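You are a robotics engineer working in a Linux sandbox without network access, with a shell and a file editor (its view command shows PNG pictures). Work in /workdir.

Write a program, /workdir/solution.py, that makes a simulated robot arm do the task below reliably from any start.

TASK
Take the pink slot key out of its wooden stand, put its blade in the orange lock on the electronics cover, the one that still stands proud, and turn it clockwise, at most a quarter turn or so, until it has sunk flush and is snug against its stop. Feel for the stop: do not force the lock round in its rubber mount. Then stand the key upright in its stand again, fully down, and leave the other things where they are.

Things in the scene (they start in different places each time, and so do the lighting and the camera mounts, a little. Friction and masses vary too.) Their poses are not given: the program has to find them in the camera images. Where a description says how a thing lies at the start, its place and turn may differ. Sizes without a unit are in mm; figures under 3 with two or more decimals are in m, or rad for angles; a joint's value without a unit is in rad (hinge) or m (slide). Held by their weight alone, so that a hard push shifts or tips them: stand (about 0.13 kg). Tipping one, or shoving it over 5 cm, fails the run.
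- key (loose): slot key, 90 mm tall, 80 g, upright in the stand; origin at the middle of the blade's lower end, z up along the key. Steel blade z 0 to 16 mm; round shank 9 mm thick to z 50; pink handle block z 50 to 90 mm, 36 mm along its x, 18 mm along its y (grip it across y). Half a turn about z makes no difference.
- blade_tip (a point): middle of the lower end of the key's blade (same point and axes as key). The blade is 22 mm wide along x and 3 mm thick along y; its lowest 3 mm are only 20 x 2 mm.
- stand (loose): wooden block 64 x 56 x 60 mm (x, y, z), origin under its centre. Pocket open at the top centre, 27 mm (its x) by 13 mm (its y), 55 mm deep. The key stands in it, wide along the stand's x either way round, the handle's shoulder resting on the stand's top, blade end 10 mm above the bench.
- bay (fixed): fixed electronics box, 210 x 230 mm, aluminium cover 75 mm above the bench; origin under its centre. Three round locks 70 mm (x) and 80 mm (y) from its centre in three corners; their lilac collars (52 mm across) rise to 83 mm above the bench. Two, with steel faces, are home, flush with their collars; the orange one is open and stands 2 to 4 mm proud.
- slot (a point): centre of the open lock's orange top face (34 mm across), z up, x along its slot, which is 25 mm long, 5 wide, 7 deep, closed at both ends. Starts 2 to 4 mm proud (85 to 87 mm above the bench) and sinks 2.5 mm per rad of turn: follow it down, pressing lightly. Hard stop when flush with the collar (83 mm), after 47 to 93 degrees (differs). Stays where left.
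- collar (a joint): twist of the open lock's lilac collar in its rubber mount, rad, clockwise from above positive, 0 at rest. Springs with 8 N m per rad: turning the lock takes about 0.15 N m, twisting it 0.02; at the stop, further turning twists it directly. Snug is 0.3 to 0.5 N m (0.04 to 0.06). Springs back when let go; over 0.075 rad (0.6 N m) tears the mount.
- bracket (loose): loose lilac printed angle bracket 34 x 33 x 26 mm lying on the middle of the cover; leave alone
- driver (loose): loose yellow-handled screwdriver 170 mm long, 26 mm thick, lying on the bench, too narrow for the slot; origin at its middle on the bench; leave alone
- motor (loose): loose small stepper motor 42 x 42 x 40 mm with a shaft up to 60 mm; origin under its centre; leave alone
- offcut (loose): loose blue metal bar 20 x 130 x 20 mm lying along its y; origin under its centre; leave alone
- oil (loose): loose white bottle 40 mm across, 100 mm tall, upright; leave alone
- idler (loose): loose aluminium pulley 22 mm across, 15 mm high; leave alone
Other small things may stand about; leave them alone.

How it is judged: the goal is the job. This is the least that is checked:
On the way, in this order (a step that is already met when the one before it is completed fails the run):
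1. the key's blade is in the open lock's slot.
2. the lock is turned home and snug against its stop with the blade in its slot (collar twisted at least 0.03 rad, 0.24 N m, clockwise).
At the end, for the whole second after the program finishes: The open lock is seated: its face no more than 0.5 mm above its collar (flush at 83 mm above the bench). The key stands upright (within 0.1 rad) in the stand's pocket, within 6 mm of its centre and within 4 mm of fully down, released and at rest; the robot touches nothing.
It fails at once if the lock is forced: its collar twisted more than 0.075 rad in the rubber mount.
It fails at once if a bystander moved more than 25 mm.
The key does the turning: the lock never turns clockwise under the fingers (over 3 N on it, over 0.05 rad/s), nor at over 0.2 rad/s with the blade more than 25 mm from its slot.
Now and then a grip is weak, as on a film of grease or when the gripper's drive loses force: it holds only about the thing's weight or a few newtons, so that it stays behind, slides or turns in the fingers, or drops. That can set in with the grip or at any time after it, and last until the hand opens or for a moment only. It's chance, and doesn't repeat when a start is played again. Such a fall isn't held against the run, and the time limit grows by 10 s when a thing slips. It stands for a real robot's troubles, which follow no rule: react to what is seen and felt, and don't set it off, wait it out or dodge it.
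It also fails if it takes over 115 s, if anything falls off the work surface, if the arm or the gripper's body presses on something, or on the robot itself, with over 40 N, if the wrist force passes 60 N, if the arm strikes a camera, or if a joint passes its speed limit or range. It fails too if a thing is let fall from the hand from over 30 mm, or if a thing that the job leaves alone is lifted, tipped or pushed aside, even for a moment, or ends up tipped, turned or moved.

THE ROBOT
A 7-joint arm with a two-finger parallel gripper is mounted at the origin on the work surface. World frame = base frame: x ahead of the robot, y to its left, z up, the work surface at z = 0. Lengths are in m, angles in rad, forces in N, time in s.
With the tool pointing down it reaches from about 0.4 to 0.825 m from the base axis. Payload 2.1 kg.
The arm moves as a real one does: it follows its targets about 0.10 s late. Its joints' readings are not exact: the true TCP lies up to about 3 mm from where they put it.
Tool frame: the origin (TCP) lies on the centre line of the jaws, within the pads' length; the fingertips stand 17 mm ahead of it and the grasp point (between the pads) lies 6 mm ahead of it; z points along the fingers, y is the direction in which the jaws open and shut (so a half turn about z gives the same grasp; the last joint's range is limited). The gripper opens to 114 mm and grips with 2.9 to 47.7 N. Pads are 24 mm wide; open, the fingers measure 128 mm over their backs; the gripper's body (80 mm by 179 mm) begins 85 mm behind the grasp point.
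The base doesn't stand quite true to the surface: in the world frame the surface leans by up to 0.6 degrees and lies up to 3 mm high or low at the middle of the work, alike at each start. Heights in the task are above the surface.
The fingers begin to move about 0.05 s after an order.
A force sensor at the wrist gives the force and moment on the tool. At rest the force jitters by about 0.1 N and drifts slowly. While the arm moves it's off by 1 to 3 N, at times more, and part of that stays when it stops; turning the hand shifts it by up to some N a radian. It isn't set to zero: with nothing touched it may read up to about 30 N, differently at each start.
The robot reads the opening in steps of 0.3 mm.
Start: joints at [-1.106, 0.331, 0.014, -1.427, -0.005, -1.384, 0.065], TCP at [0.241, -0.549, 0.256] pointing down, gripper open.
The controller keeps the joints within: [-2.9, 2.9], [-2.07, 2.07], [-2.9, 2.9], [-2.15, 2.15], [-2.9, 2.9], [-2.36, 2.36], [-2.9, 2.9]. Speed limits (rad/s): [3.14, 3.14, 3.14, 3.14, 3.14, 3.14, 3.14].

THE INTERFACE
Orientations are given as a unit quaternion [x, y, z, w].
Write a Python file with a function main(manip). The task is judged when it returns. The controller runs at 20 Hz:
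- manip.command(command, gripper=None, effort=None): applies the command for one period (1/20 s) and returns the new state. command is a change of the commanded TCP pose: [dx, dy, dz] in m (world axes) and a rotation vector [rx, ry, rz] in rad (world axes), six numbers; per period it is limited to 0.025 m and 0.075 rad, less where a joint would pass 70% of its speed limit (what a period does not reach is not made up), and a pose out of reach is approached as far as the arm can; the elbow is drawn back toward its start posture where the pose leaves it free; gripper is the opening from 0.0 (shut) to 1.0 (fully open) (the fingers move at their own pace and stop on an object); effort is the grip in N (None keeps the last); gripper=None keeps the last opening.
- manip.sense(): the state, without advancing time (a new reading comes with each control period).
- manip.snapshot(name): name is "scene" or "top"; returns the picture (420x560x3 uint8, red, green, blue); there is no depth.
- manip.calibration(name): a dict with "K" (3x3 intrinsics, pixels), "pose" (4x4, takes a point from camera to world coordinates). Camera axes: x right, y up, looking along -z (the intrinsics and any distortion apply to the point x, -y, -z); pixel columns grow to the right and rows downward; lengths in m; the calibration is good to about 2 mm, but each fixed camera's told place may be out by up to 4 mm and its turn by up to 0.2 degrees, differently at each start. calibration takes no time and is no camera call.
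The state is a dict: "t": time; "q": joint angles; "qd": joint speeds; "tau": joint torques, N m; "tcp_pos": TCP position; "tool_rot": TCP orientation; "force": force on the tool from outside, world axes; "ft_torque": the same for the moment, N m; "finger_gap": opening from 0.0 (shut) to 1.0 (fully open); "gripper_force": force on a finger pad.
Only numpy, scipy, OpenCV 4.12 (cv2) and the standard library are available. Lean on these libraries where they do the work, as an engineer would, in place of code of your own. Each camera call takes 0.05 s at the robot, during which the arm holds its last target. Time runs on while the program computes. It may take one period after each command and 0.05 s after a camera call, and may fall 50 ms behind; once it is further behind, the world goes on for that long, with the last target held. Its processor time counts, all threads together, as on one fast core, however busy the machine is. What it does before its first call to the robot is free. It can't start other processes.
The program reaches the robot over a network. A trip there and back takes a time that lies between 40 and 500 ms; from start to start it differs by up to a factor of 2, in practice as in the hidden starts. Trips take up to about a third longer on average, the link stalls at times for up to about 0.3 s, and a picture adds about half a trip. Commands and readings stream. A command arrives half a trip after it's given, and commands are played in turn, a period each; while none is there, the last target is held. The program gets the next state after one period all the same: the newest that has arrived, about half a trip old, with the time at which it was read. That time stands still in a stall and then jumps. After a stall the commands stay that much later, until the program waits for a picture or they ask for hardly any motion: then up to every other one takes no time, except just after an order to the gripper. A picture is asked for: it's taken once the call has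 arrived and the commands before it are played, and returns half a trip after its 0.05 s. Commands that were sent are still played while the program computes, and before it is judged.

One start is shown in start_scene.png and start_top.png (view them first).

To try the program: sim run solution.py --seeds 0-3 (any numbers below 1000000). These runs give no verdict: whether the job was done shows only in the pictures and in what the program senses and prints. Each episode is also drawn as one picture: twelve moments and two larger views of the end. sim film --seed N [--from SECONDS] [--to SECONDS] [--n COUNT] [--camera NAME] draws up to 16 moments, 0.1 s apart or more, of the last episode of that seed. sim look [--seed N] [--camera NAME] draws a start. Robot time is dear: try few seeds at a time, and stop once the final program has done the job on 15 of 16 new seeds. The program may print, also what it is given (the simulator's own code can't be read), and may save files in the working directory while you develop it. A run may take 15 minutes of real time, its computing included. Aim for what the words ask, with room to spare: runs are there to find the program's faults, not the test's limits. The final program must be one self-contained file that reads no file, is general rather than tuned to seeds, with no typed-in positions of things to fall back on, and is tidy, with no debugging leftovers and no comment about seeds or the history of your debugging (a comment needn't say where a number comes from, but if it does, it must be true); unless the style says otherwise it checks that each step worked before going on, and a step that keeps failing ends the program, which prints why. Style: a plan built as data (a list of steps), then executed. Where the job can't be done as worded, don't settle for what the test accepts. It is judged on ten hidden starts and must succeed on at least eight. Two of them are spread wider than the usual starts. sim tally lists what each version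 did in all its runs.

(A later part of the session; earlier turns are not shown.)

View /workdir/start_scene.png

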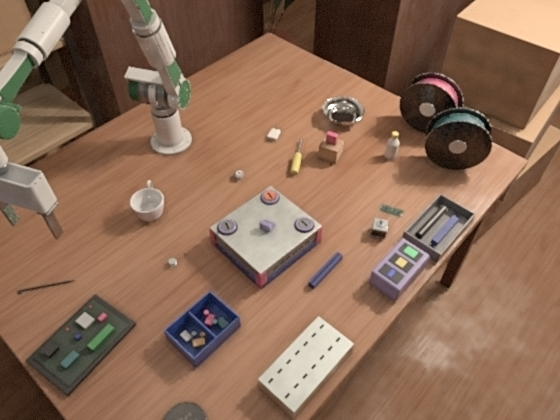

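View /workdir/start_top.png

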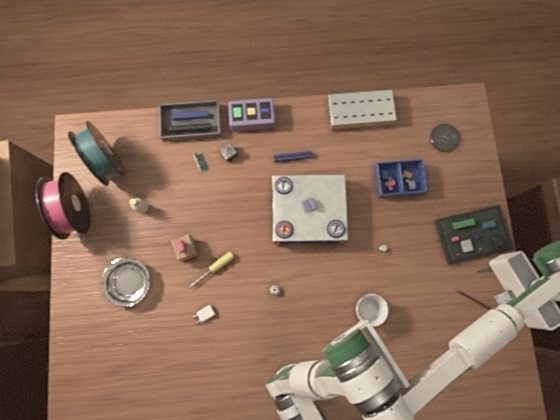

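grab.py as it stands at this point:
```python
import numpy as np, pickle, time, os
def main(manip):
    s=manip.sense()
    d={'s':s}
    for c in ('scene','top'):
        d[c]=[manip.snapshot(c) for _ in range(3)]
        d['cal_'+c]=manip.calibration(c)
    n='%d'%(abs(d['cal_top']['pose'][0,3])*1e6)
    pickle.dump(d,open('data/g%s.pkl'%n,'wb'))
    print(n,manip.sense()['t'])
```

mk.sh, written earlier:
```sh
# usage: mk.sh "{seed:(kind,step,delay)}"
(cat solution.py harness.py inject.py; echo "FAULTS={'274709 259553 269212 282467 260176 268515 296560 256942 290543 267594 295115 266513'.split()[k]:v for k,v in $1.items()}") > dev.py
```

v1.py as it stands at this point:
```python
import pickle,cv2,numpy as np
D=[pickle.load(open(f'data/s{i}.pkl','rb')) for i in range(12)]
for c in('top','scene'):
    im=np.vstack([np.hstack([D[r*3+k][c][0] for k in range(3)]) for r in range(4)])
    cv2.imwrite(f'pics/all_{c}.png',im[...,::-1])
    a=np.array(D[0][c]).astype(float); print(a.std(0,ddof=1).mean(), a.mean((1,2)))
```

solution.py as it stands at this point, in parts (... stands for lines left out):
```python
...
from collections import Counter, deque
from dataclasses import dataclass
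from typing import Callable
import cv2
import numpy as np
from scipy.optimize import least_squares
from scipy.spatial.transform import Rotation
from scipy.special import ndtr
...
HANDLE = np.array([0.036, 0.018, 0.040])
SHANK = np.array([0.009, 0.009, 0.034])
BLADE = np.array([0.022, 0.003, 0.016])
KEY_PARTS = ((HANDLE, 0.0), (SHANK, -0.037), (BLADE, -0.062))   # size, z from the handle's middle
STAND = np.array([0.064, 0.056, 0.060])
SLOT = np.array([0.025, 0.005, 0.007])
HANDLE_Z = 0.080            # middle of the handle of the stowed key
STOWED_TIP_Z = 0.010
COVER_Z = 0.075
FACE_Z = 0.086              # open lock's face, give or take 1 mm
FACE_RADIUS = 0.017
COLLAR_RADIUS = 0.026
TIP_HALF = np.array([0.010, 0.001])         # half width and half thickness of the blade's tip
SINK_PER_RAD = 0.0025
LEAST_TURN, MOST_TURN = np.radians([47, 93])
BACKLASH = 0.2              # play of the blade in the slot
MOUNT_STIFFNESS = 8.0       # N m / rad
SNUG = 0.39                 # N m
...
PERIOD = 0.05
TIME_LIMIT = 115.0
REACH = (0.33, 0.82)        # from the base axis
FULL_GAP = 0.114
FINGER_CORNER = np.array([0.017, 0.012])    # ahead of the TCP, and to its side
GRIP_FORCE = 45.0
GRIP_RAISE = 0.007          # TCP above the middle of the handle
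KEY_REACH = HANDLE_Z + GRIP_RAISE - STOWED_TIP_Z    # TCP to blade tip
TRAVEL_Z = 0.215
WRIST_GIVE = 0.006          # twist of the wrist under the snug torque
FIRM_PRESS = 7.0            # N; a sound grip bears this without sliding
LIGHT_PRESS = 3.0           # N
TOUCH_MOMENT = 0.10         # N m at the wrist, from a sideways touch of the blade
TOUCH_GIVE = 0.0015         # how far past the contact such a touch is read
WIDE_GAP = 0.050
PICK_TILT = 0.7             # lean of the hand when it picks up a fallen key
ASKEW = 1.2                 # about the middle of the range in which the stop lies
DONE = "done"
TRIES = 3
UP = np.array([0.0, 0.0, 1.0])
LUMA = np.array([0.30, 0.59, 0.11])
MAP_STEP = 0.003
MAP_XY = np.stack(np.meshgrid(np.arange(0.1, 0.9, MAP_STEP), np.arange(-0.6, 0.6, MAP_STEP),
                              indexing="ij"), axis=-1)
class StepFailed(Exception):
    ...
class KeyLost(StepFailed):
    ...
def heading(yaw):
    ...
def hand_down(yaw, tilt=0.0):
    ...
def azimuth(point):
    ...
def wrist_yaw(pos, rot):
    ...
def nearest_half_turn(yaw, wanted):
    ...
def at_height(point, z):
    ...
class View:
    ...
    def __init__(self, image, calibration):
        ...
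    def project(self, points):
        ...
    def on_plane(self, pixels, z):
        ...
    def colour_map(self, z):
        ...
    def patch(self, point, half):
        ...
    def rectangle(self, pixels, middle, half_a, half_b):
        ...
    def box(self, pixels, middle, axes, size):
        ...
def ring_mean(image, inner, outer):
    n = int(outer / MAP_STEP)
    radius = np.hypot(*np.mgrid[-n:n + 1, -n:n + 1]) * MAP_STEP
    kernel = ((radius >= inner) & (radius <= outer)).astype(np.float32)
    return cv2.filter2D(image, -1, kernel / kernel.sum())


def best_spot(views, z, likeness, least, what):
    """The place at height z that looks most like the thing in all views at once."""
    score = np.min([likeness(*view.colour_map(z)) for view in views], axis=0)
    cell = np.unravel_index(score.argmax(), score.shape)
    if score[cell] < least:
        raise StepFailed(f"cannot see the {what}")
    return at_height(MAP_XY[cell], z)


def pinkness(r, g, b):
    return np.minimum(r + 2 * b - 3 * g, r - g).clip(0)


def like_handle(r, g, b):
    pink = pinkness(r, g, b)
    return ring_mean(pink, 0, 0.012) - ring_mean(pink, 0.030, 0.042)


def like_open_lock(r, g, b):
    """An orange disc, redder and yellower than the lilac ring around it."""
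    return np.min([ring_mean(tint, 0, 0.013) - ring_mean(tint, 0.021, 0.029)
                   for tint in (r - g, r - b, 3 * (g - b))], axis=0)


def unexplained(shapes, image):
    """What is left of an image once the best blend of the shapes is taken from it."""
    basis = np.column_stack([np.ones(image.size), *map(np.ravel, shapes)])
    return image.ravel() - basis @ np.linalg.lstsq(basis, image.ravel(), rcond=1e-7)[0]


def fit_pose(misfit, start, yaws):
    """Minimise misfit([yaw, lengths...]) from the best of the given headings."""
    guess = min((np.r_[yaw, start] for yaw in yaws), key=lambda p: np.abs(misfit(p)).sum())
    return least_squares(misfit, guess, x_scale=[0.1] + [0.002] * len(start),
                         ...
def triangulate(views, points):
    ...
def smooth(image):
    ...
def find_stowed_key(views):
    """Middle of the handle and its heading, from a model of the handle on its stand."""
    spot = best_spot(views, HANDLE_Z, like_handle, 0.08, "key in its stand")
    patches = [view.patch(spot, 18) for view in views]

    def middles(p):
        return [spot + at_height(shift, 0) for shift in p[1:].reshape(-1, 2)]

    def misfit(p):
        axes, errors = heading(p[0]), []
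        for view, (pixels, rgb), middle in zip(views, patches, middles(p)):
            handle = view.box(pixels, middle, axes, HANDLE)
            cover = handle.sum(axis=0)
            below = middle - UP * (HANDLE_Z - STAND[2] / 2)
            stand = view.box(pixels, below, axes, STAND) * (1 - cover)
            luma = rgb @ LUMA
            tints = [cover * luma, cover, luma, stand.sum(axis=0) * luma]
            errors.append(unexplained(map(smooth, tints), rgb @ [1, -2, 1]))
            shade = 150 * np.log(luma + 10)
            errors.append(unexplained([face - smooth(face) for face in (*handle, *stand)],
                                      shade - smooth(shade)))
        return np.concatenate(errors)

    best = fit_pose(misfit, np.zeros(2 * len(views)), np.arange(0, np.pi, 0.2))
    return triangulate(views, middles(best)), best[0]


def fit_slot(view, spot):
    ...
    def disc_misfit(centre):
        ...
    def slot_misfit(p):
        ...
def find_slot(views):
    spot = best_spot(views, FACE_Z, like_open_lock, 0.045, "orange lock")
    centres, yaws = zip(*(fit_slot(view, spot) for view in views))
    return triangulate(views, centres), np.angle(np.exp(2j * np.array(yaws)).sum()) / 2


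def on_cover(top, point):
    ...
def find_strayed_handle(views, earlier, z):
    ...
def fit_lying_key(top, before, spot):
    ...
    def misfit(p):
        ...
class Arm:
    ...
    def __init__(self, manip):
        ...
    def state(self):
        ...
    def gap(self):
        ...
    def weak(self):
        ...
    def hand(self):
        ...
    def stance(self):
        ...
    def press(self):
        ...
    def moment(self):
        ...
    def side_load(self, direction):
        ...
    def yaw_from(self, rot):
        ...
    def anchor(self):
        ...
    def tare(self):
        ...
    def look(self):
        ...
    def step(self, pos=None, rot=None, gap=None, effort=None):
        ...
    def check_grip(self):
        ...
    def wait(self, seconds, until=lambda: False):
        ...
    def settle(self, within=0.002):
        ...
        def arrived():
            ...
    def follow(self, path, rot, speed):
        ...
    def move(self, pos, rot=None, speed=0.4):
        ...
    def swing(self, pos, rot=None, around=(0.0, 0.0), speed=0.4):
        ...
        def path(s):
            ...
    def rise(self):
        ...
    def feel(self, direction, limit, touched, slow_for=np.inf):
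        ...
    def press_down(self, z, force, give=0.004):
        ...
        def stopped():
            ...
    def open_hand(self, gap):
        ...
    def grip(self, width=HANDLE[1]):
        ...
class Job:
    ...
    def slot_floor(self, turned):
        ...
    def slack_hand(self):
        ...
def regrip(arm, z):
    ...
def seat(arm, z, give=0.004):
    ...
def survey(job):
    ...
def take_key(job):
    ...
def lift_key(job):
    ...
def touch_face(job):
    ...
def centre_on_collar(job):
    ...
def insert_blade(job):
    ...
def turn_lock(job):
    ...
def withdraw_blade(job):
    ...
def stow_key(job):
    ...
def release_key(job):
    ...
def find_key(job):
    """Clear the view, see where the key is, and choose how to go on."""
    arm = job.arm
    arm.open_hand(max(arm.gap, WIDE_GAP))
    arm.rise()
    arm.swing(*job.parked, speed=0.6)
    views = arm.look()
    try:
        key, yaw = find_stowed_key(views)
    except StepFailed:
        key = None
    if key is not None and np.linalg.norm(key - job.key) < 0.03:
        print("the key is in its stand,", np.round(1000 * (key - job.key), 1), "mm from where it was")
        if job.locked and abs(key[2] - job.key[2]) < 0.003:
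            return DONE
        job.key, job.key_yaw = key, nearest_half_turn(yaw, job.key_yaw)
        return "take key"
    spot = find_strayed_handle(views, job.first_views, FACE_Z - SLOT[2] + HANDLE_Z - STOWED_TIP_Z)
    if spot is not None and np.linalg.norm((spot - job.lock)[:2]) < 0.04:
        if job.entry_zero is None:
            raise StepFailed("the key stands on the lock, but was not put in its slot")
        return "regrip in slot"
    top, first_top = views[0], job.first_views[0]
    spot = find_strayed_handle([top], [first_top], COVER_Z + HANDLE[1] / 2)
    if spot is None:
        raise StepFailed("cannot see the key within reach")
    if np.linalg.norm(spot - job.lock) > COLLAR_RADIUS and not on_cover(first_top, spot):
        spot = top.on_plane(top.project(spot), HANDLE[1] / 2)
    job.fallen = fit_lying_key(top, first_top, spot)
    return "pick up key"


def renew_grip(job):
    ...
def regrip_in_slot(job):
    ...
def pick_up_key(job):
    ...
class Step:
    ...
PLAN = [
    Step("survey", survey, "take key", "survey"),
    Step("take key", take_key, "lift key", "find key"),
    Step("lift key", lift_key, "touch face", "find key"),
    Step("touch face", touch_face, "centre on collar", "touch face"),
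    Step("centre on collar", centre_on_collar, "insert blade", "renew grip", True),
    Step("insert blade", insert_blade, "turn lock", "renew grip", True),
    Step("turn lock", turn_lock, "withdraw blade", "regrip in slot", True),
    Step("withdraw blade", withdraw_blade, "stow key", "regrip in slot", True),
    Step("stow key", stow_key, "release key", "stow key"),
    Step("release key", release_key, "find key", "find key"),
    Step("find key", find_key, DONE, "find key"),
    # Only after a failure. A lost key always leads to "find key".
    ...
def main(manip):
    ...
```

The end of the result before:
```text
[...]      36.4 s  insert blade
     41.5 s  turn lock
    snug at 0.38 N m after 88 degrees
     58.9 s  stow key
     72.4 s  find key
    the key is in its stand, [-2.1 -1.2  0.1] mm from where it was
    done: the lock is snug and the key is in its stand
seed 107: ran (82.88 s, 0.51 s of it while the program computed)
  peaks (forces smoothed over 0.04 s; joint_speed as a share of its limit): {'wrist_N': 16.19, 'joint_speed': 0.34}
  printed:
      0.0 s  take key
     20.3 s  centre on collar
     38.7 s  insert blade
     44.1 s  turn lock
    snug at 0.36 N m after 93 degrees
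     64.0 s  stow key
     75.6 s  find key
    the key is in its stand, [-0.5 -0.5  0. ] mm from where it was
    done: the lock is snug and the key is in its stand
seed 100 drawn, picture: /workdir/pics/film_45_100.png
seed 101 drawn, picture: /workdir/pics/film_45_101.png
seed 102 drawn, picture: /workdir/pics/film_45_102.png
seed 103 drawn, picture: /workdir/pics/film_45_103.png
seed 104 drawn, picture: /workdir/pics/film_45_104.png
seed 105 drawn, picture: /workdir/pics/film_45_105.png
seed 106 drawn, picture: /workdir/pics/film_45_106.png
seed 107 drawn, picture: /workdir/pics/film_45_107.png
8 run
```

```bash
cd /workdir; sim run solution.py --seeds 108-115 | grep -vE "s  (survey|take key|lift key|touch face|release key|withdraw blade|insert blade|turn lock|centre on collar)$|printed"
```

```bash
cd /workdir; python3 - <<'E'
import pickle,glob,cv2,numpy as np
T=[]
for f in sorted(glob.glob('data/r*.pkl')):
    L,P=pickle.load(open(f,'rb'))
    m=[(l['ft_torque']-l['m0']) for l in L if l['tag'] in('turn lock','withdraw blade')]
    if m: m=np.array(m);print(f,'peak Mz %.2f min %.2f side %.2f'%(m[:,2].max(),m[:,2].min(),np.linalg.norm(m[:,:2],axis=1).max()))
    if f[6:12] in('296560','290543','295115','260176'):
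        T.append(np.clip(np.abs(P[0][1].astype(int)-P[-2][1])*4,0,255).astype(np.uint8))
cv2.imwrite('pics/c.png',np.vstack([np.hstack(T[:2]),np.hstack(T[2:])]))
E
```

View /workdir/pics/c.png

View /workdir/pics/film_45_103.png

```text
seed 108: ran (69.66 s, 0.65 s of it while the program computed)
  peaks (forces smoothed over 0.04 s; joint_speed as a share of its limit): {'wrist_N': 17.0, 'joint_speed': 0.33}
    snug at 0.38 N m after 62 degrees
     50.7 s  stow key
     62.7 s  find key
    the key is in its stand, [ 0.3 -1.3  0. ] mm from where it was
    done: the lock is snug and the key is in its stand
seed 109: ran (109.53 s, 0.9 s of it while the program computed)
  peaks (forces smoothed over 0.04 s; joint_speed as a share of its limit): {'wrist_N': 15.38, 'joint_speed': 0.33}
    snug at 0.36 N m after 98 degrees
     64.1 s  stow key
     77.4 s  find key
    the key is in its stand, [ 2.9 -7.2 -4.4] mm from where it was
     94.4 s  stow key
    102.6 s  find key
    the key is in its stand, [ 0.4 -0.3  0.2] mm from where it was
    done: the lock is snug and the key is in its stand
seed 110: ran (73.57 s, 0.64 s of it while the program computed)
  peaks (forces smoothed over 0.04 s; joint_speed as a share of its limit): {'wrist_N': 14.54, 'joint_speed': 0.32}
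    snug at 0.37 N m after 62 degrees
     54.9 s  stow key
     66.2 s  find key
    the key is in its stand, [ 0.  -0.1  0. ] mm from where it was
    done: the lock is snug and the key is in its stand
seed 111: ran (73.94 s, 0.62 s of it while the program computed)
  peaks (forces smoothed over 0.04 s; joint_speed as a share of its limit): {'wrist_N': 13.57, 'joint_speed': 0.34}
    snug at 0.39 N m after 69 degrees
     54.8 s  stow key
     66.7 s  find key
    the key is in its stand, [ 0.2 -0.8 -0.1] mm from where it was
    done: the lock is snug and the key is in its stand
seed 112: ran (81.85 s, 0.59 s of it while the program computed)
  peaks (forces smoothed over 0.04 s; joint_speed as a share of its limit): {'wrist_N': 14.05, 'joint_speed': 0.49}
    the grip is weak or the key has slid: gripping it again
    the grip is weak or the key has slid: gripping it again
    snug at 0.36 N m after 79 degrees
     64.3 s  stow key
     74.9 s  find key
    the key is in its stand, [-0.   0.1 -0.1] mm from where it was
    done: the lock is snug and the key is in its stand
seed 113: ran (81.39 s, 0.65 s of it while the program computed)
  peaks (forces smoothed over 0.04 s; joint_speed as a share of its limit): {'wrist_N': 18.31, 'joint_speed': 0.34}
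    snug at 0.38 N m after 84 degrees
     61.2 s  stow key
     73.8 s  find key
    the key is in its stand, [-0.4  0.5 -0.1] mm from where it was
    done: the lock is snug and the key is in its stand
seed 114: ran (74.18 s, 0.62 s of it while the program computed)
  peaks (forces smoothed over 0.04 s; joint_speed as a share of its limit): {'wrist_N': 16.41, 'joint_speed': 0.33}
    snug at 0.37 N m after 83 degrees
     55.8 s  stow key
     67.1 s  find key
    the key is in its stand, [-0.7 -1.8  0.1] mm from where it was
    done: the lock is snug and the key is in its stand
seed 115: ran (70.69 s, 0.55 s of it while the program computed)
  peaks (forces smoothed over 0.04 s; joint_speed as a share of its limit): {'wrist_N': 11.71, 'joint_speed': 0.34}
    snug at 0.39 N m after 71 degrees
     51.7 s  stow key
     63.6 s  find key
    the key is in its stand, [ 0.1 -0.3 -0. ] mm from where it was
    done: the lock is snug and the key is in its stand
seed 108 drawn, picture: /workdir/pics/film_53_108.png
seed 109 drawn, picture: /workdir/pics/film_53_109.png
seed 110 drawn, picture: /workdir/pics/film_53_110.png
seed 111 drawn, picture: /workdir/pics/film_53_111.png
seed 112 drawn, picture: /workdir/pics/film_53_112.png
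seed 113 drawn, picture: /workdir/pics/film_53_113.png
seed 114 drawn, picture: /workdir/pics/film_53_114.png
seed 115 drawn, picture: /workdir/pics/film_53_115.png
8 run
```

```text
data/r256942.pkl peak Mz 0.41 min -0.01 side 0.94
data/r259553.pkl peak Mz 0.38 min -0.01 side 0.79
data/r260176.pkl peak Mz 0.42 min -0.02 side 1.21
data/r266513.pkl peak Mz 0.39 min -0.01 side 1.00
data/r267594.pkl peak Mz 0.39 min -0.01 side 0.79
data/r268515.pkl peak Mz 0.40 min -0.03 side 0.86
data/r269212.pkl peak Mz 0.46 min -0.02 side 1.59
data/r274709.pkl peak Mz 0.43 min -0.01 side 1.32
data/r282467.pkl peak Mz 0.42 min -0.01 side 1.27
data/r290543.pkl peak Mz 0.39 min -0.01 side 1.02
data/r295115.pkl peak Mz 0.41 min -0.01 side 0.63
data/r296560.pkl peak Mz 0.37 min -0.04 side 0.78
```

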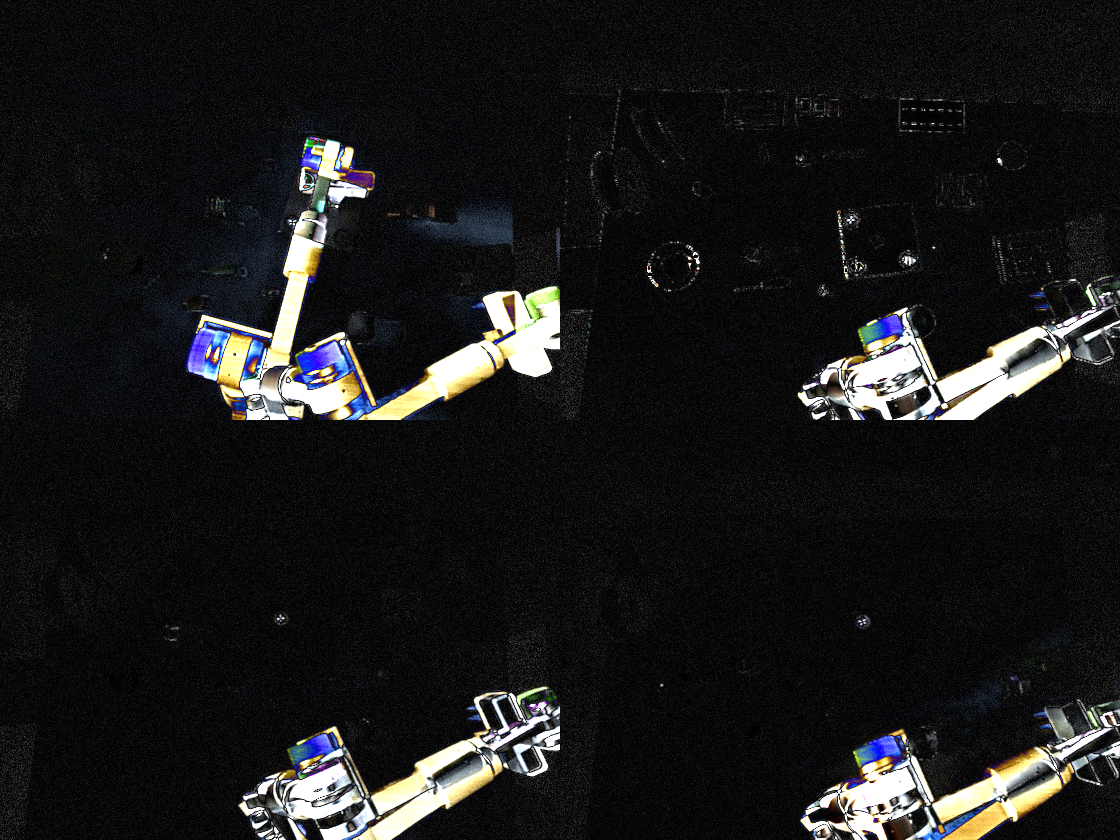

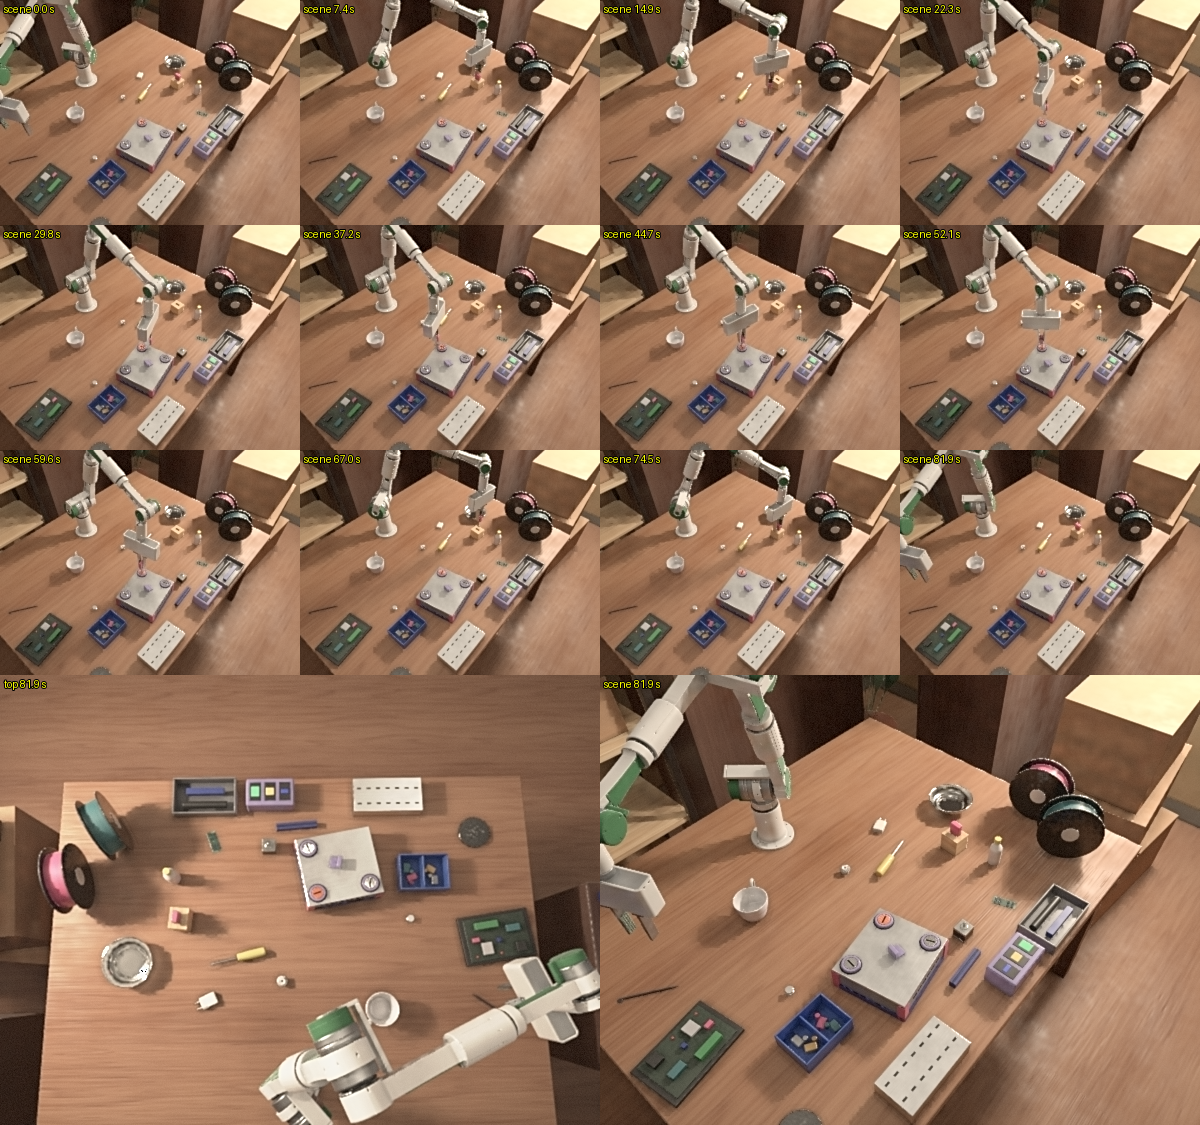

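```bash
cd /workdir; sim run grab.py --seeds 109 | grep -v peaks; python3 - <<'E'
import pickle,glob,itertools
from solution import *
import solution
np.set_printoptions(suppress=True,precision=1)
d=pickle.load(open(glob.glob('data/g*.pkl')[0],'rb'));T=[]
tri=solution.triangulate
def spy(v,p): global PT; PT=p; return tri(v,p)
solution.triangulate=spy
for j in range(3):
    V=[View(d[c][j],d['cal_'+c]) for c in('top','scene')]
    k,y=find_stowed_key(V);print(k*1e3,np.degrees(y),np.array(PT)*1e3,best_spot(V,HANDLE_Z,like_handle,0,'')*1e3)
    for v,p in zip(V,PT):
        u,w=v.project(p).round().astype(int);im=cv2.resize(v.rgb[w-20:w+20,u-20:u+20].astype(np.uint8),(240,240),interpolation=cv2.INTER_CUBIC)
        C=np.array(list(itertools.product((-.5,.5),repeat=3)))
        for q in (p+(C*HANDLE)@heading(y).T,p-UP*.02+(C*STAND*[1,1,0])@heading(y).T):
            cv2.polylines(im,[cv2.convexHull(((v.project(q)-[u-20,w-20]+.5)*6).astype(np.int32))],True,(0,255,0))
        T.append(im)
    find_slot(V);print('slot diff',(PT[0]-PT[1])*1e3)
cv2.imwrite('pics/c.png',np.hstack(T)[...,::-1])
E
```

View /workdir/pics/c.png

View /workdir/pics/film_53_109.png

```text
seed 109: ran (4.18 s)
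  printed:
    273809 2.75
1 run
[557.7 171.3  82.1] 21.412454284442813 [[556.3 166.5  80. ]
 [556.7 180.3  80. ]] [559. 168.  80.]
slot diff [  0.6 -13.8   0. ]
[557.8 171.3  82.1] 21.409009260582195 [[556.3 166.5  80. ]
 [556.8 180.3  80. ]] [559. 168.  80.]
slot diff [  0.5 -13.8   0. ]
[557.7 171.3  82.1] 21.421760521034155 [[556.2 166.5  80. ]
 [556.8 180.3  80. ]] [559. 168.  80.]
slot diff [  0.5 -13.8   0. ]
```

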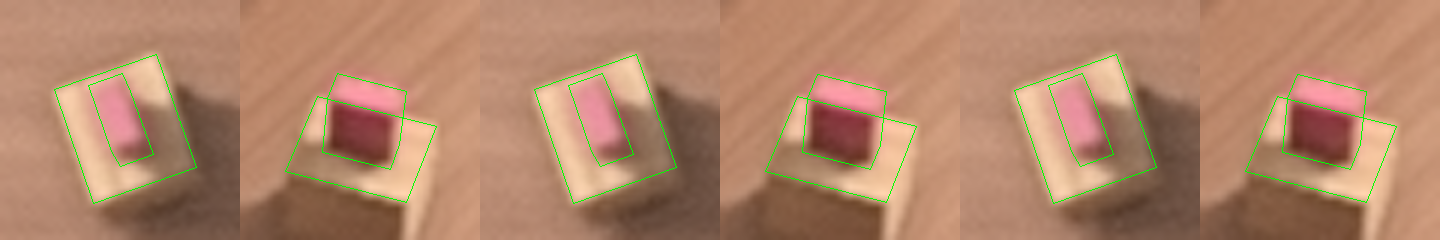

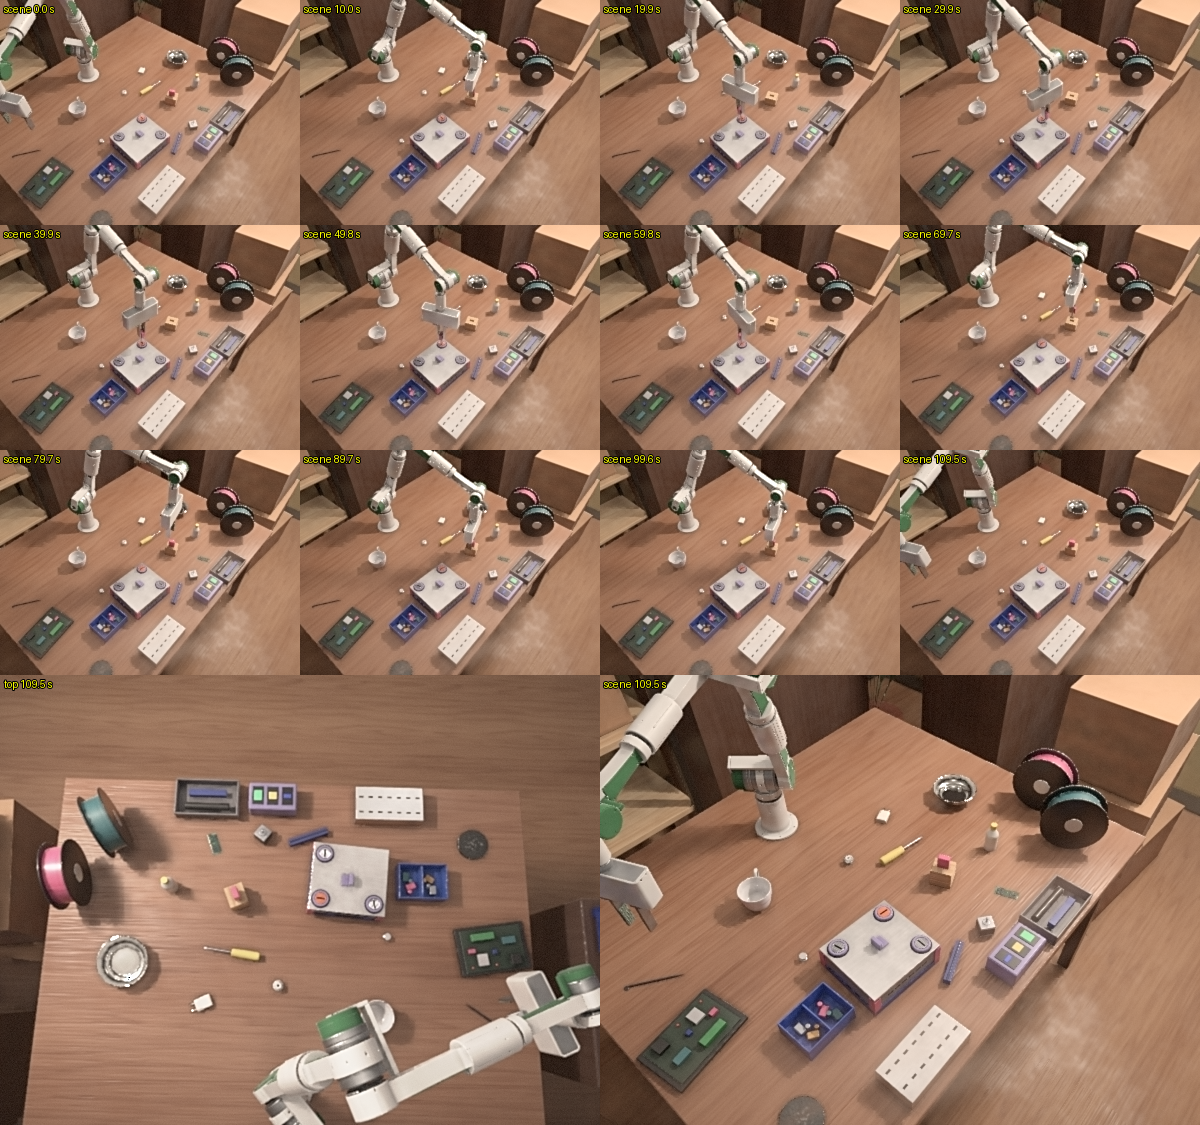

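```bash
cd /workdir; mv data/g*.pkl data/s12.pkl; cp solution.py v3old.py; python3 - <<'E'
s=open('solution.py').read()
def rep(a,b,n=1):
    global s
    assert a in s,a
    s=s.replace(a,b,n)
a=s.index("def best_spot");b=s.index("def pinkness")
s=s[:a]+'''def best_spots(views, z, likeness, least, what):
    """Where each view puts the place at height z that looks most like the thing in all of them."""
    scores = [likeness(*view.colour_map(z)) for view in views]
    leeway = np.ones((7, 7), np.uint8)      # map cells, for the cameras' disagreement
    agreed = np.min([cv2.dilate(score, leeway) for score in scores], axis=0)
    if agreed.max() < least:
        raise StepFailed(f"cannot see the {what}")
    near = np.linalg.norm(MAP_XY - MAP_XY.reshape(-1, 2)[agreed.argmax()], axis=-1) < 0.03
    return [at_height(MAP_XY[near][score[near].argmax()], z) for score in scores]


'''+s[b:]
rep('''    spot = best_spot(views, HANDLE_Z, like_handle, 0.08, "key in its stand")
    patches = [view.patch(spot, 18) for view in views]
''','''    spots = best_spots(views, HANDLE_Z, like_handle, 0.08, "key in its stand")
    patches = [view.patch(spot, 18) for view, spot in zip(views, spots)]
''')
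rep("for shift in p[1:].reshape(-1, 2)]","for spot, shift in zip(spots, p[1:].reshape(-1, 2))]")
rep('''    spot = best_spot(views, FACE_Z, like_open_lock, 0.045, "orange lock")
    centres, yaws = zip(*(fit_slot(view, spot) for view in views))
''','''    spots = best_spots(views, FACE_Z, like_open_lock, 0.045, "orange lock")
    centres, yaws = zip(*map(fit_slot, views, spots))
''')
rep("abs(key[2] - job.key[2]) < 0.003","key[2] < job.key[2] + 0.003")
open('solution.py','w').write(s)
E
cat > v7.py <<'E'
import pickle,solution
from solution import *
np.set_printoptions(suppress=True,precision=1)
for i in range(13):
    d=pickle.load(open(f'data/s{i}.pkl','rb'));V=[View(d[c][0],d['cal_'+c]) for c in('top','scene')]
    o=[]
    for z,f in((HANDLE_Z,like_handle),(FACE_Z,like_open_lock)):
        s=np.min([cv2.dilate(f(*v.colour_map(z)),np.ones((7,7),np.uint8)) for v in V],0);c=np.unravel_index(s.argmax(),s.shape);b=s[c]
        s[np.linalg.norm(MAP_XY-MAP_XY[c],axis=-1)<.05]=0;c2=np.unravel_index(s.argmax(),s.shape);o+=['%.3f %.3f'%(b,s[c2]),MAP_XY[c2]*1e3]
    k,ky=find_stowed_key(V);l,y=find_slot(V)
    print(i,*o,k*1e3,l*1e3,np.degrees([ky,y]))
E
python3 v7.py; sh mk.sh "{}"; sim run dev.py --seeds 109 | tail -7;  python3 - <<'E'
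import pickle,solution as new,v3old as old,numpy as np,cv2
np.set_printoptions(suppress=True,precision=1)
L,P=pickle.load(open('data/r273809.pkl','rb'))
for m in(old,new):
    for j in(0,len(P)-2): print(m.__name__,j,m.find_stowed_key([m.View(*p[1:3]) for p in P[j:j+2]])[0]*1e3)
for c in(0,1): print('image shift',cv2.phaseCorrelate(P[c][1][200:,150:400,1].astype(np.float32) if c else P[c][1][50:280,:420,1].astype(np.float32),P[c-2][1][200:,150:400,1].astype(np.float32) if c else P[c-2][1][50:280,:420,1].astype(np.float32)),np.abs(P[c][2]['pose']-P[c-2][2]['pose']).max())
E
```

```text
0 0.153 0.109 [ 610. -369.] 0.076 0.073 [ 610. -369.] [408.6 246.8  83.4] [596.1 -38.   89. ] [  6.5 -38.2]
1 0.134 0.058 [ 610. -366.] 0.100 0.083 [ 610. -393.] [471.8 176.4  78.8] [515.2  74.3  84.4] [ 11.1 -24.7]
2 0.174 0.124 [ 613. -366.] 0.106 0.092 [610. -51.] [556.  345.5  82.7] [ 614.8 -366.9   71.6] [169.1 -79.7]
3 0.126 0.096 [ 610. -375.] 0.089 0.082 [ 613. -369.] [604.6 145.2  81.2] [ 517.6 -169.5   87.1] [ 23.1 -39. ]
4 0.150 0.090 [ 604. -372.] 0.070 0.067 [ 616. -402.] [540.4 220.2  82.1] [503.  -24.5  87.9] [  0.7 -53. ]
5 0.155 0.080 [ 607. -369.] 0.089 0.069 [ 607. -369.] [443.4 335.8  81. ] [689.1 -25.4  86.6] [  9.2 -79.4]
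6 0.156 0.097 [ 610. -372.] 0.092 0.068 [ 610. -372.] [431.3 290.4  80.2] [571.5 -71.1  86.5] [ 15.6 -35.9]
7 0.153 0.103 [ 607. -372.] 0.094 0.073 [ 607. -372.] [615.9 165.8  81.5] [ 496.2 -123.8   87.5] [ 0.3 -2.9]
8 0.133 0.068 [ 613. -372.] 0.088 0.067 [ 619. -399.] [399.5 252.8  78.2] [511.5 -41.   84.8] [150.6 -12.3]
9 0.134 0.122 [ 607. -369.] 0.108 0.095 [514. -54.] [613.4 188.8  83.5] [ 612.9 -367.9   72. ] [ 22.1 -74.7]
10 0.157 0.094 [ 610. -369.] 0.083 0.074 [ 622. -399.] [502.  346.1  80.6] [557.5  -4.2  86.9] [168.8   2.8]
11 0.136 0.097 [ 604. -372.] 0.079 0.074 [ 331. -309.] [486.8 140.   79.9] [ 607.4 -370.5   70.2] [  5.2 -78.8]
12 0.139 0.109 [ 607. -375.] 0.098 0.087 [ 607. -375.] [557.7 171.3  82.1] [550.3 -83.3  88.6] [ 21.4 -12.2]
     65.0 s  stow key
     77.0 s  release key
     78.4 s  find key
    the key is in its stand, [ 0.7 -2.6  0.1] mm from where it was
    done: the lock is snug and the key is in its stand
seed 109 drawn, picture: /workdir/pics/film_55_109.png
1 run
v3old 0 [557.7 171.3  82.1]
v3old 2 [560.6 164.2  77.8]
solution 0 [557.7 171.3  82.1]
solution 2 [558.4 168.8  82.1]
image shift ((0.005855219753470919, -0.006732434842859902), 0.9453713266201961) 0.0
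image shift ((0.033872156382301455, 0.49378446092511297), 0.9676877129448784) 0.0
```

```bash
cd /workdir; python3 - <<'E'
s=open('solution.py').read()
a=s.index("def like_handle");b=s.index("def unexplained")
s=s[:a]+'''def like_handle(r, g, b):
    """A small pink patch amid wood."""
    pink = pinkness(r, g, b)
    return np.minimum(ring_mean(pink, 0, 0.012) - ring_mean(pink, 0.030, 0.042),
                      ring_mean(r - b, 0.020, 0.035) + 0.03)


def like_open_lock(r, g, b):
    """An orange disc, redder and yellower than the pale lilac ring around it."""
    contrasts = [ring_mean(tint, 0, 0.013) - ring_mean(tint, 0.021, 0.029)
                 for tint in (r - g, r - b, 3 * (g - b))]
    not_blue = ring_mean(r - b, 0.021, 0.029) + 0.09
    return np.min([*contrasts, not_blue, ring_mean(r - b, 0, 0.013) - 0.04], axis=0)


'''+s[b:]
s=s.replace("np.ones((7, 7), np.uint8)","np.ones((5, 5), np.uint8)")
open('solution.py','w').write(s)
E
sed -i 's/(7,7)/(5,5)/' v7.py; python3 v7.py; python3 - <<'E'
import pickle,glob,numpy as np
from solution import *
np.set_printoptions(suppress=True,precision=1)
for f in sorted(glob.glob('data/r*.pkl'))+['data/drop5.pkl']:
    P=pickle.load(open(f,'rb'))[1];o=[]
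    for j in(0,len(P)-2):
        try:o.append(find_stowed_key([View(*p[1:3]) for p in P[j:j+2]])[0]*1e3)
        except StepFailed:o.append(np.full(3,np.nan))
    print(f,o[1]-o[0])
E
```

```text
0 0.153 0.050 [589. -48.] 0.076 0.032 [841. 561.] [408.5 246.7  83.4] [596.1 -38.   89. ] [  6.5 -38.2]
1 0.134 0.057 [511.  63.] 0.100 0.037 [ 574. -474.] [471.8 176.4  78.8] [515.2  74.3  84.4] [ 11.4 -24.7]
2 0.174 0.064 [610. -57.] 0.092 0.034 [ 625. -483.] [556.  345.5  82.7] [620.2 -44.2  89.1] [169.1 -45.3]
3 0.126 0.058 [ 520. -177.] 0.089 0.033 [ 673. -441.] [604.7 145.3  81.2] [ 517.6 -169.5   87.1] [ 23.3 -39. ]
4 0.150 0.060 [502. -36.] 0.070 0.034 [ 664. -438.] [540.4 220.2  82.1] [503.  -24.5  87.9] [  0.7 -53. ]
5 0.155 0.062 [682. -39.] 0.089 0.031 [655. 540.] [443.4 335.8  81. ] [689.1 -25.4  86.6] [  9.4 -79.4]
6 0.156 0.033 [562. -84.] 0.092 0.032 [ 163. -240.] [431.3 290.4  80.2] [571.5 -71.1  86.5] [ 15.6 -35.9]
7 0.153 0.058 [ 496. -129.] 0.094 0.031 [ 616. -489.] [615.9 165.8  81.5] [ 496.2 -123.8   87.5] [ 0.3 -2.9]
8 0.133 0.052 [514. -57.] 0.088 0.029 [ 673. -426.] [399.5 252.8  78.2] [511.5 -41.   84.8] [150.6 -12.3]
9 0.134 0.060 [523. -48.] 0.095 0.031 [ 622. -483.] [613.4 188.8  83.5] [521.2 -46.7  88.7] [22.3  8.9]
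10 0.157 0.051 [556. -15.] 0.083 0.032 [844. 570.] [502.  346.1  80.6] [557.5  -4.2  86.9] [168.8   2.8]
11 0.136 0.063 [ 340. -306.] 0.074 0.035 [ 607. -489.] [486.9 140.   79.9] [ 337.9 -297.4   86.3] [  5.2 -57.3]
12 0.139 0.064 [550. -90.] 0.098 0.046 [ 619. -312.] [557.8 171.3  82.1] [550.3 -83.3  88.6] [ 21.6 -12.2]
data/r256942.pkl [-0.6  3.5  0.3]
data/r259553.pkl [-0.5  0.3  0.1]
data/r260176.pkl [ 0.1 -1.7  0. ]
data/r266513.pkl [nan nan nan]
data/r267594.pkl [-1.5 -0.3 -0.2]
data/r268515.pkl [nan nan nan]
data/r269212.pkl [-0.6 -0.7  0.2]
data/r273809.pkl [ 0.7 -2.6  0.1]
data/r274709.pkl [ 0.3  1.3 -0. ]
data/r282467.pkl [-1.  -1.1 -0.1]
data/r290543.pkl [-0.9 -0.6  0.2]
data/r295115.pkl [ 0.7 -0.1  0. ]
data/r296560.pkl [ 0.2 -0.2 -0. ]
data/drop5.pkl [nan nan nan]
```

```bash
cd /workdir; rm -rf __pycache__; F='s  (survey|take key|lift key|touch face|release key|withdraw blade|insert blade|turn lock|centre on collar|stow key|find key)$|printed|drawn'; sim run solution.py --seeds 200-207 > o1.txt; grep -vE "$F" o1.txt
```

```text
seed 200: ran (77.68 s, 0.68 s of it while the program computed)
  peaks (forces smoothed over 0.04 s; joint_speed as a share of its limit): {'wrist_N': 16.52, 'joint_speed': 0.44}
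    snug at 0.37 N m after 69 degrees
    the key is in its stand, [-0.4 -2.2 -0.1] mm from where it was
    done: the lock is snug and the key is in its stand
seed 201: ran (76.68 s, 0.66 s of it while the program computed)
  peaks (forces smoothed over 0.04 s; joint_speed as a share of its limit): {'wrist_N': 16.14, 'joint_speed': 0.34}
    snug at 0.39 N m after 96 degrees
    the key is in its stand, [-0.8 -2.  -0.2] mm from where it was
    done: the lock is snug and the key is in its stand
seed 202: ran (78.23 s, 0.61 s of it while the program computed)
  peaks (forces smoothed over 0.04 s; joint_speed as a share of its limit): {'wrist_N': 13.78, 'joint_speed': 0.34}
    snug at 0.36 N m after 94 degrees
    the key is in its stand, [ 0.7  0.7 -0. ] mm from where it was
    done: the lock is snug and the key is in its stand
seed 203: ran (75.82 s, 0.68 s of it while the program computed)
  peaks (forces smoothed over 0.04 s; joint_speed as a share of its limit): {'wrist_N': 16.7, 'joint_speed': 0.34}
    snug at 0.38 N m after 83 degrees
    the key is in its stand, [-0.1 -0.2  0.1] mm from where it was
    done: the lock is snug and the key is in its stand
seed 204: ran (77.08 s, 0.68 s of it while the program computed)
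  peaks (forces smoothed over 0.04 s; joint_speed as a share of its limit): {'wrist_N': 17.81, 'joint_speed': 0.48}
    snug at 0.37 N m after 77 degrees
    the key is in its stand, [-0.2 -1.2 -0. ] mm from where it was
    done: the lock is snug and the key is in its stand
seed 205: ran (81.09 s, 0.65 s of it while the program computed)
  peaks (forces smoothed over 0.04 s; joint_speed as a share of its limit): {'wrist_N': 18.6, 'joint_speed': 0.37}
    snug at 0.37 N m after 84 degrees
    the key is in its stand, [-0.8  1.6 -0.1] mm from where it was
    done: the lock is snug and the key is in its stand
seed 206: ran (75.28 s, 0.68 s of it while the program computed)
  peaks (forces smoothed over 0.04 s; joint_speed as a share of its limit): {'wrist_N': 18.06, 'joint_speed': 0.33}
    snug at 0.37 N m after 107 degrees
    the key is in its stand, [ 0.3 -0.9  0.1] mm from where it was
    done: the lock is snug and the key is in its stand
seed 207: ran (79.35 s, 0.55 s of it while the program computed)
  peaks (forces smoothed over 0.04 s; joint_speed as a share of its limit): {'wrist_N': 15.76, 'joint_speed': 0.33}
    snug at 0.37 N m after 102 degrees
    the key is in its stand, [-0.2 -0.9 -0.1] mm from where it was
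    done: the lock is snug and the key is in its stand
8 run
```

```bash
cd /workdir; F='s  (survey|take key|lift key|touch face|release key|withdraw blade|insert blade|turn lock|centre on collar|stow key|find key)$|printed'; sim run solution.py --seeds 208-215 > o2.txt; grep -vE "$F" o2.txt; sim tally
```

```text
seed 208: ran (75.31 s, 0.61 s of it while the program computed)
  peaks (forces smoothed over 0.04 s; joint_speed as a share of its limit): {'wrist_N': 16.0, 'joint_speed': 0.33}
    snug at 0.38 N m after 66 degrees
    the key is in its stand, [-0.  -0.3  0. ] mm from where it was
    done: the lock is snug and the key is in its stand
seed 209: ran (77.87 s, 0.47 s of it while the program computed)
  peaks (forces smoothed over 0.04 s; joint_speed as a share of its limit): {'wrist_N': 17.06, 'joint_speed': 0.34}
    snug at 0.37 N m after 88 degrees
    the key is in its stand, [ 0.3 -2.   0. ] mm from where it was
    done: the lock is snug and the key is in its stand
seed 210: ran (75.12 s, 0.63 s of it while the program computed)
  peaks (forces smoothed over 0.04 s; joint_speed as a share of its limit): {'wrist_N': 13.03, 'joint_speed': 0.34}
    snug at 0.38 N m after 85 degrees
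    the key is in its stand, [0.1 0.1 0.1] mm from where it was
    done: the lock is snug and the key is in its stand
seed 211: ran (68.3 s, 0.6 s of it while the program computed)
  peaks (forces smoothed over 0.04 s; joint_speed as a share of its limit): {'wrist_N': 15.43, 'joint_speed': 0.34}
    snug at 0.38 N m after 63 degrees
    the key is in its stand, [-1.4 -1.6  0. ] mm from where it was
    done: the lock is snug and the key is in its stand
seed 212: ran (69.93 s, 0.56 s of it while the program computed)
  peaks (forces smoothed over 0.04 s; joint_speed as a share of its limit): {'wrist_N': 13.5, 'joint_speed': 0.33}
    snug at 0.36 N m after 66 degrees
    the key is in its stand, [-0.4 -0.3  0.1] mm from where it was
    done: the lock is snug and the key is in its stand
seed 213: ran (82.71 s, 0.55 s of it while the program computed)
  peaks (forces smoothed over 0.04 s; joint_speed as a share of its limit): {'wrist_N': 12.88, 'joint_speed': 0.33}
    snug at 0.38 N m after 96 degrees
    the key is in its stand, [ 0.1 -0.5  0.1] mm from where it was
    done: the lock is snug and the key is in its stand
seed 214: ran (78.33 s, 0.55 s of it while the program computed)
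  peaks (forces smoothed over 0.04 s; joint_speed as a share of its limit): {'wrist_N': 13.88, 'joint_speed': 0.34}
    snug at 0.37 N m after 92 degrees
    the key is in its stand, [ 0.3 -1.  -0. ] mm from where it was
    done: the lock is snug and the key is in its stand
seed 215: ran (89.92 s, 0.64 s of it while the program computed)
  peaks (forces smoothed over 0.04 s; joint_speed as a share of its limit): {'wrist_N': 18.64, 'joint_speed': 0.34}
    snug at 0.37 N m after 92 degrees
    the key is in its stand, [1.  2.4 0. ] mm from where it was
    done: the lock is snug and the key is in its stand
seed 208 drawn, picture: /workdir/pics/film_71_208.png
seed 209 drawn, picture: /workdir/pics/film_71_209.png
seed 210 drawn, picture: /workdir/pics/film_71_210.png
seed 211 drawn, picture: /workdir/pics/film_71_211.png
seed 212 drawn, picture: /workdir/pics/film_71_212.png
seed 213 drawn, picture: /workdir/pics/film_71_213.png
seed 214 drawn, picture: /workdir/pics/film_71_214.png
seed 215 drawn, picture: /workdir/pics/film_71_215.png
8 run
version 1, grab.py: 2 runs, on seeds 0-1; peak wrist force 0 N, highest fall 0 mm, largest shift of a thing to be left alone 0 mm
version 2, grab.py: 13 runs, on seeds 0-11,109; peak wrist force 0 N, highest fall 0 mm, largest shift of a thing to be left alone 0 mm
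version 3, e1.py: 2 runs, on seeds 0-1; peak wrist force 15 N, highest fall 0 mm, largest shift of a thing to be left alone 0 mm
version 4, dev.py: 3 runs, on seeds 0-2; peak wrist force 14 N, highest fall 0 mm, largest shift of a thing to be left alone 0 mm
version 5, dev.py: 4 runs, on seeds 1-4; peak wrist force 16 N, highest fall 0 mm, largest shift of a thing to be left alone 0 mm
version 6, dev.py: 4 runs, on seeds 5-8; peak wrist force 20 N, highest fall 103 mm, largest shift of a thing to be left alone 20 mm
version 7, dev.py: 4 runs, on seeds 5,7,9-10; peak wrist force 17 N, highest fall 102 mm, largest shift of a thing to be left alone 19 mm
version 8, dev.py: 3 runs, on seeds 5,9,11; peak wrist force 18 N, highest fall 414 mm, largest shift of a thing to be left alone 0 mm
version 9, dev.py: 3 runs, on seeds 1,5,9; peak wrist force 17 N, highest fall 103 mm, largest shift of a thing to be left alone 0 mm
version 10, solution.py: 16 runs, on seeds 100-115; peak wrist force 18 N, highest fall 0 mm, largest shift of a thing to be left alone 0 mm
version 11, dev.py: 1 runs, on seeds 109; peak wrist force 15 N, highest fall 0 mm, largest shift of a thing to be left alone 0 mm
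version 12, solution.py as it stands: 16 runs, on seeds 200-215; peak wrist force 19 N, highest fall 0 mm, largest shift of a thing to be left alone 0 mm
```

View /workdir/pics/film_71_215.png

```bash
cd /workdir; grep -A16 "^seed 215: ran" o2.txt; grep -ciE "weak|failed|held up" o1.txt o2.txt; grep -niE "seed|debug|open\(" solution.py; mkdir -p dev_files; mv data v?.py v3old.py d?.py e1*.py expbase.py vis.py grab.py harness.py inject.py mk.sh plot.py dev.py o?.txt dev_files/; rm -rf __pycache__; ls
```

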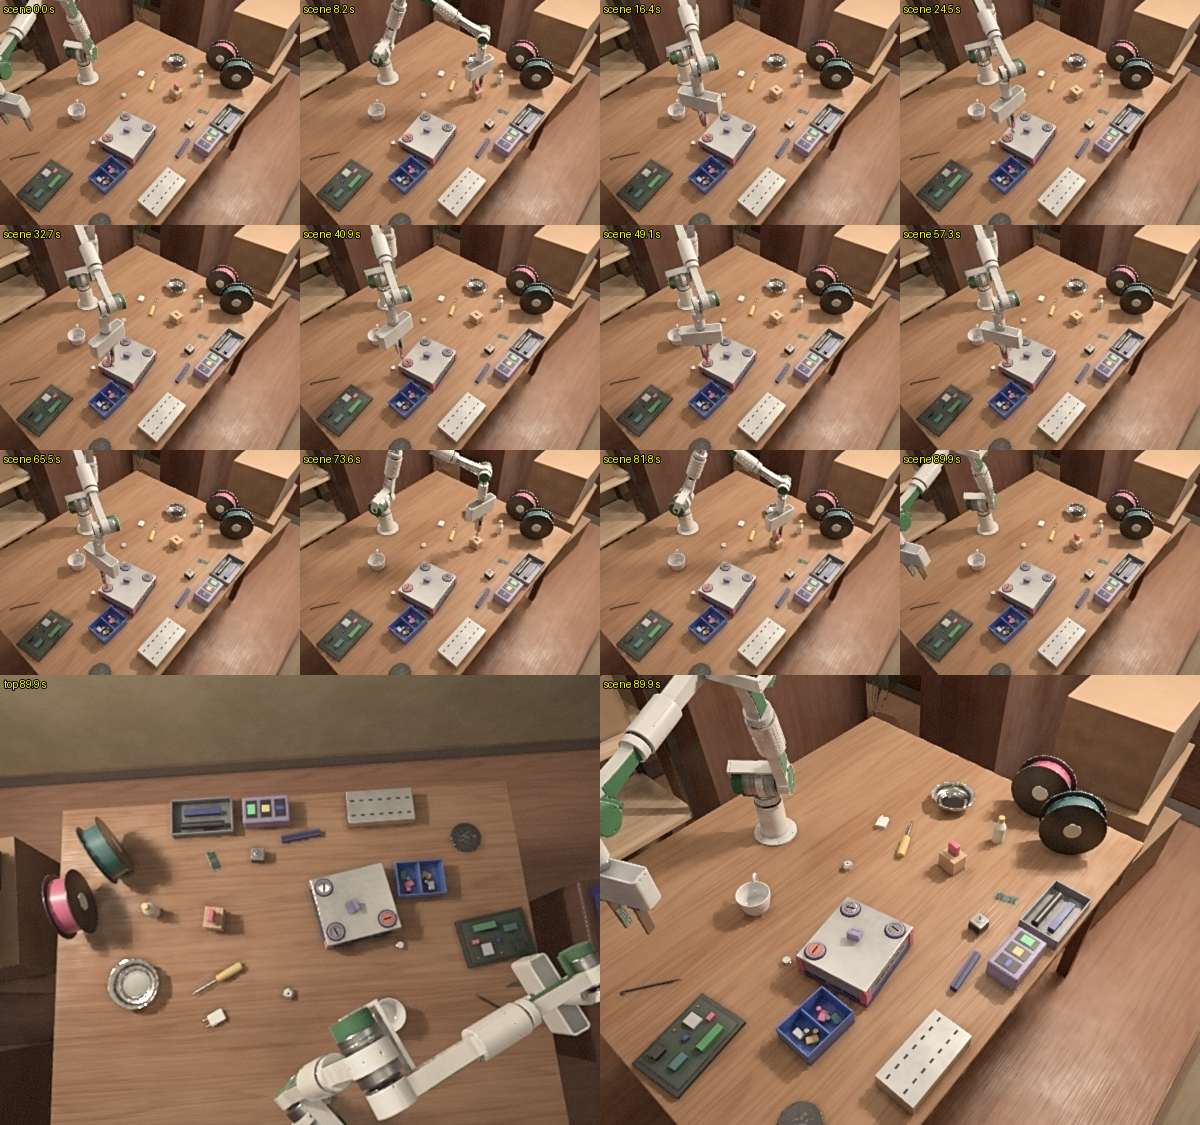

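```text
seed 215: ran (89.92 s, 0.64 s of it while the program computed)
  peaks (forces smoothed over 0.04 s; joint_speed as a share of its limit): {'wrist_N': 18.64, 'joint_speed': 0.34}
  printed:
      0.0 s  survey
      0.0 s  take key
     11.4 s  lift key
     13.1 s  touch face
     21.3 s  centre on collar
     40.3 s  insert blade
     45.5 s  turn lock
    snug at 0.37 N m after 92 degrees
     66.0 s  withdraw blade
     68.6 s  stow key
     80.8 s  release key
     82.3 s  find key
    the key is in its stand, [1.  2.4 0. ] mm from where it was
    done: the lock is snug and the key is in its stand
o1.txt:0
o2.txt:0
dev_files
pics
solution.py
start_scene.png
start_top.png
```

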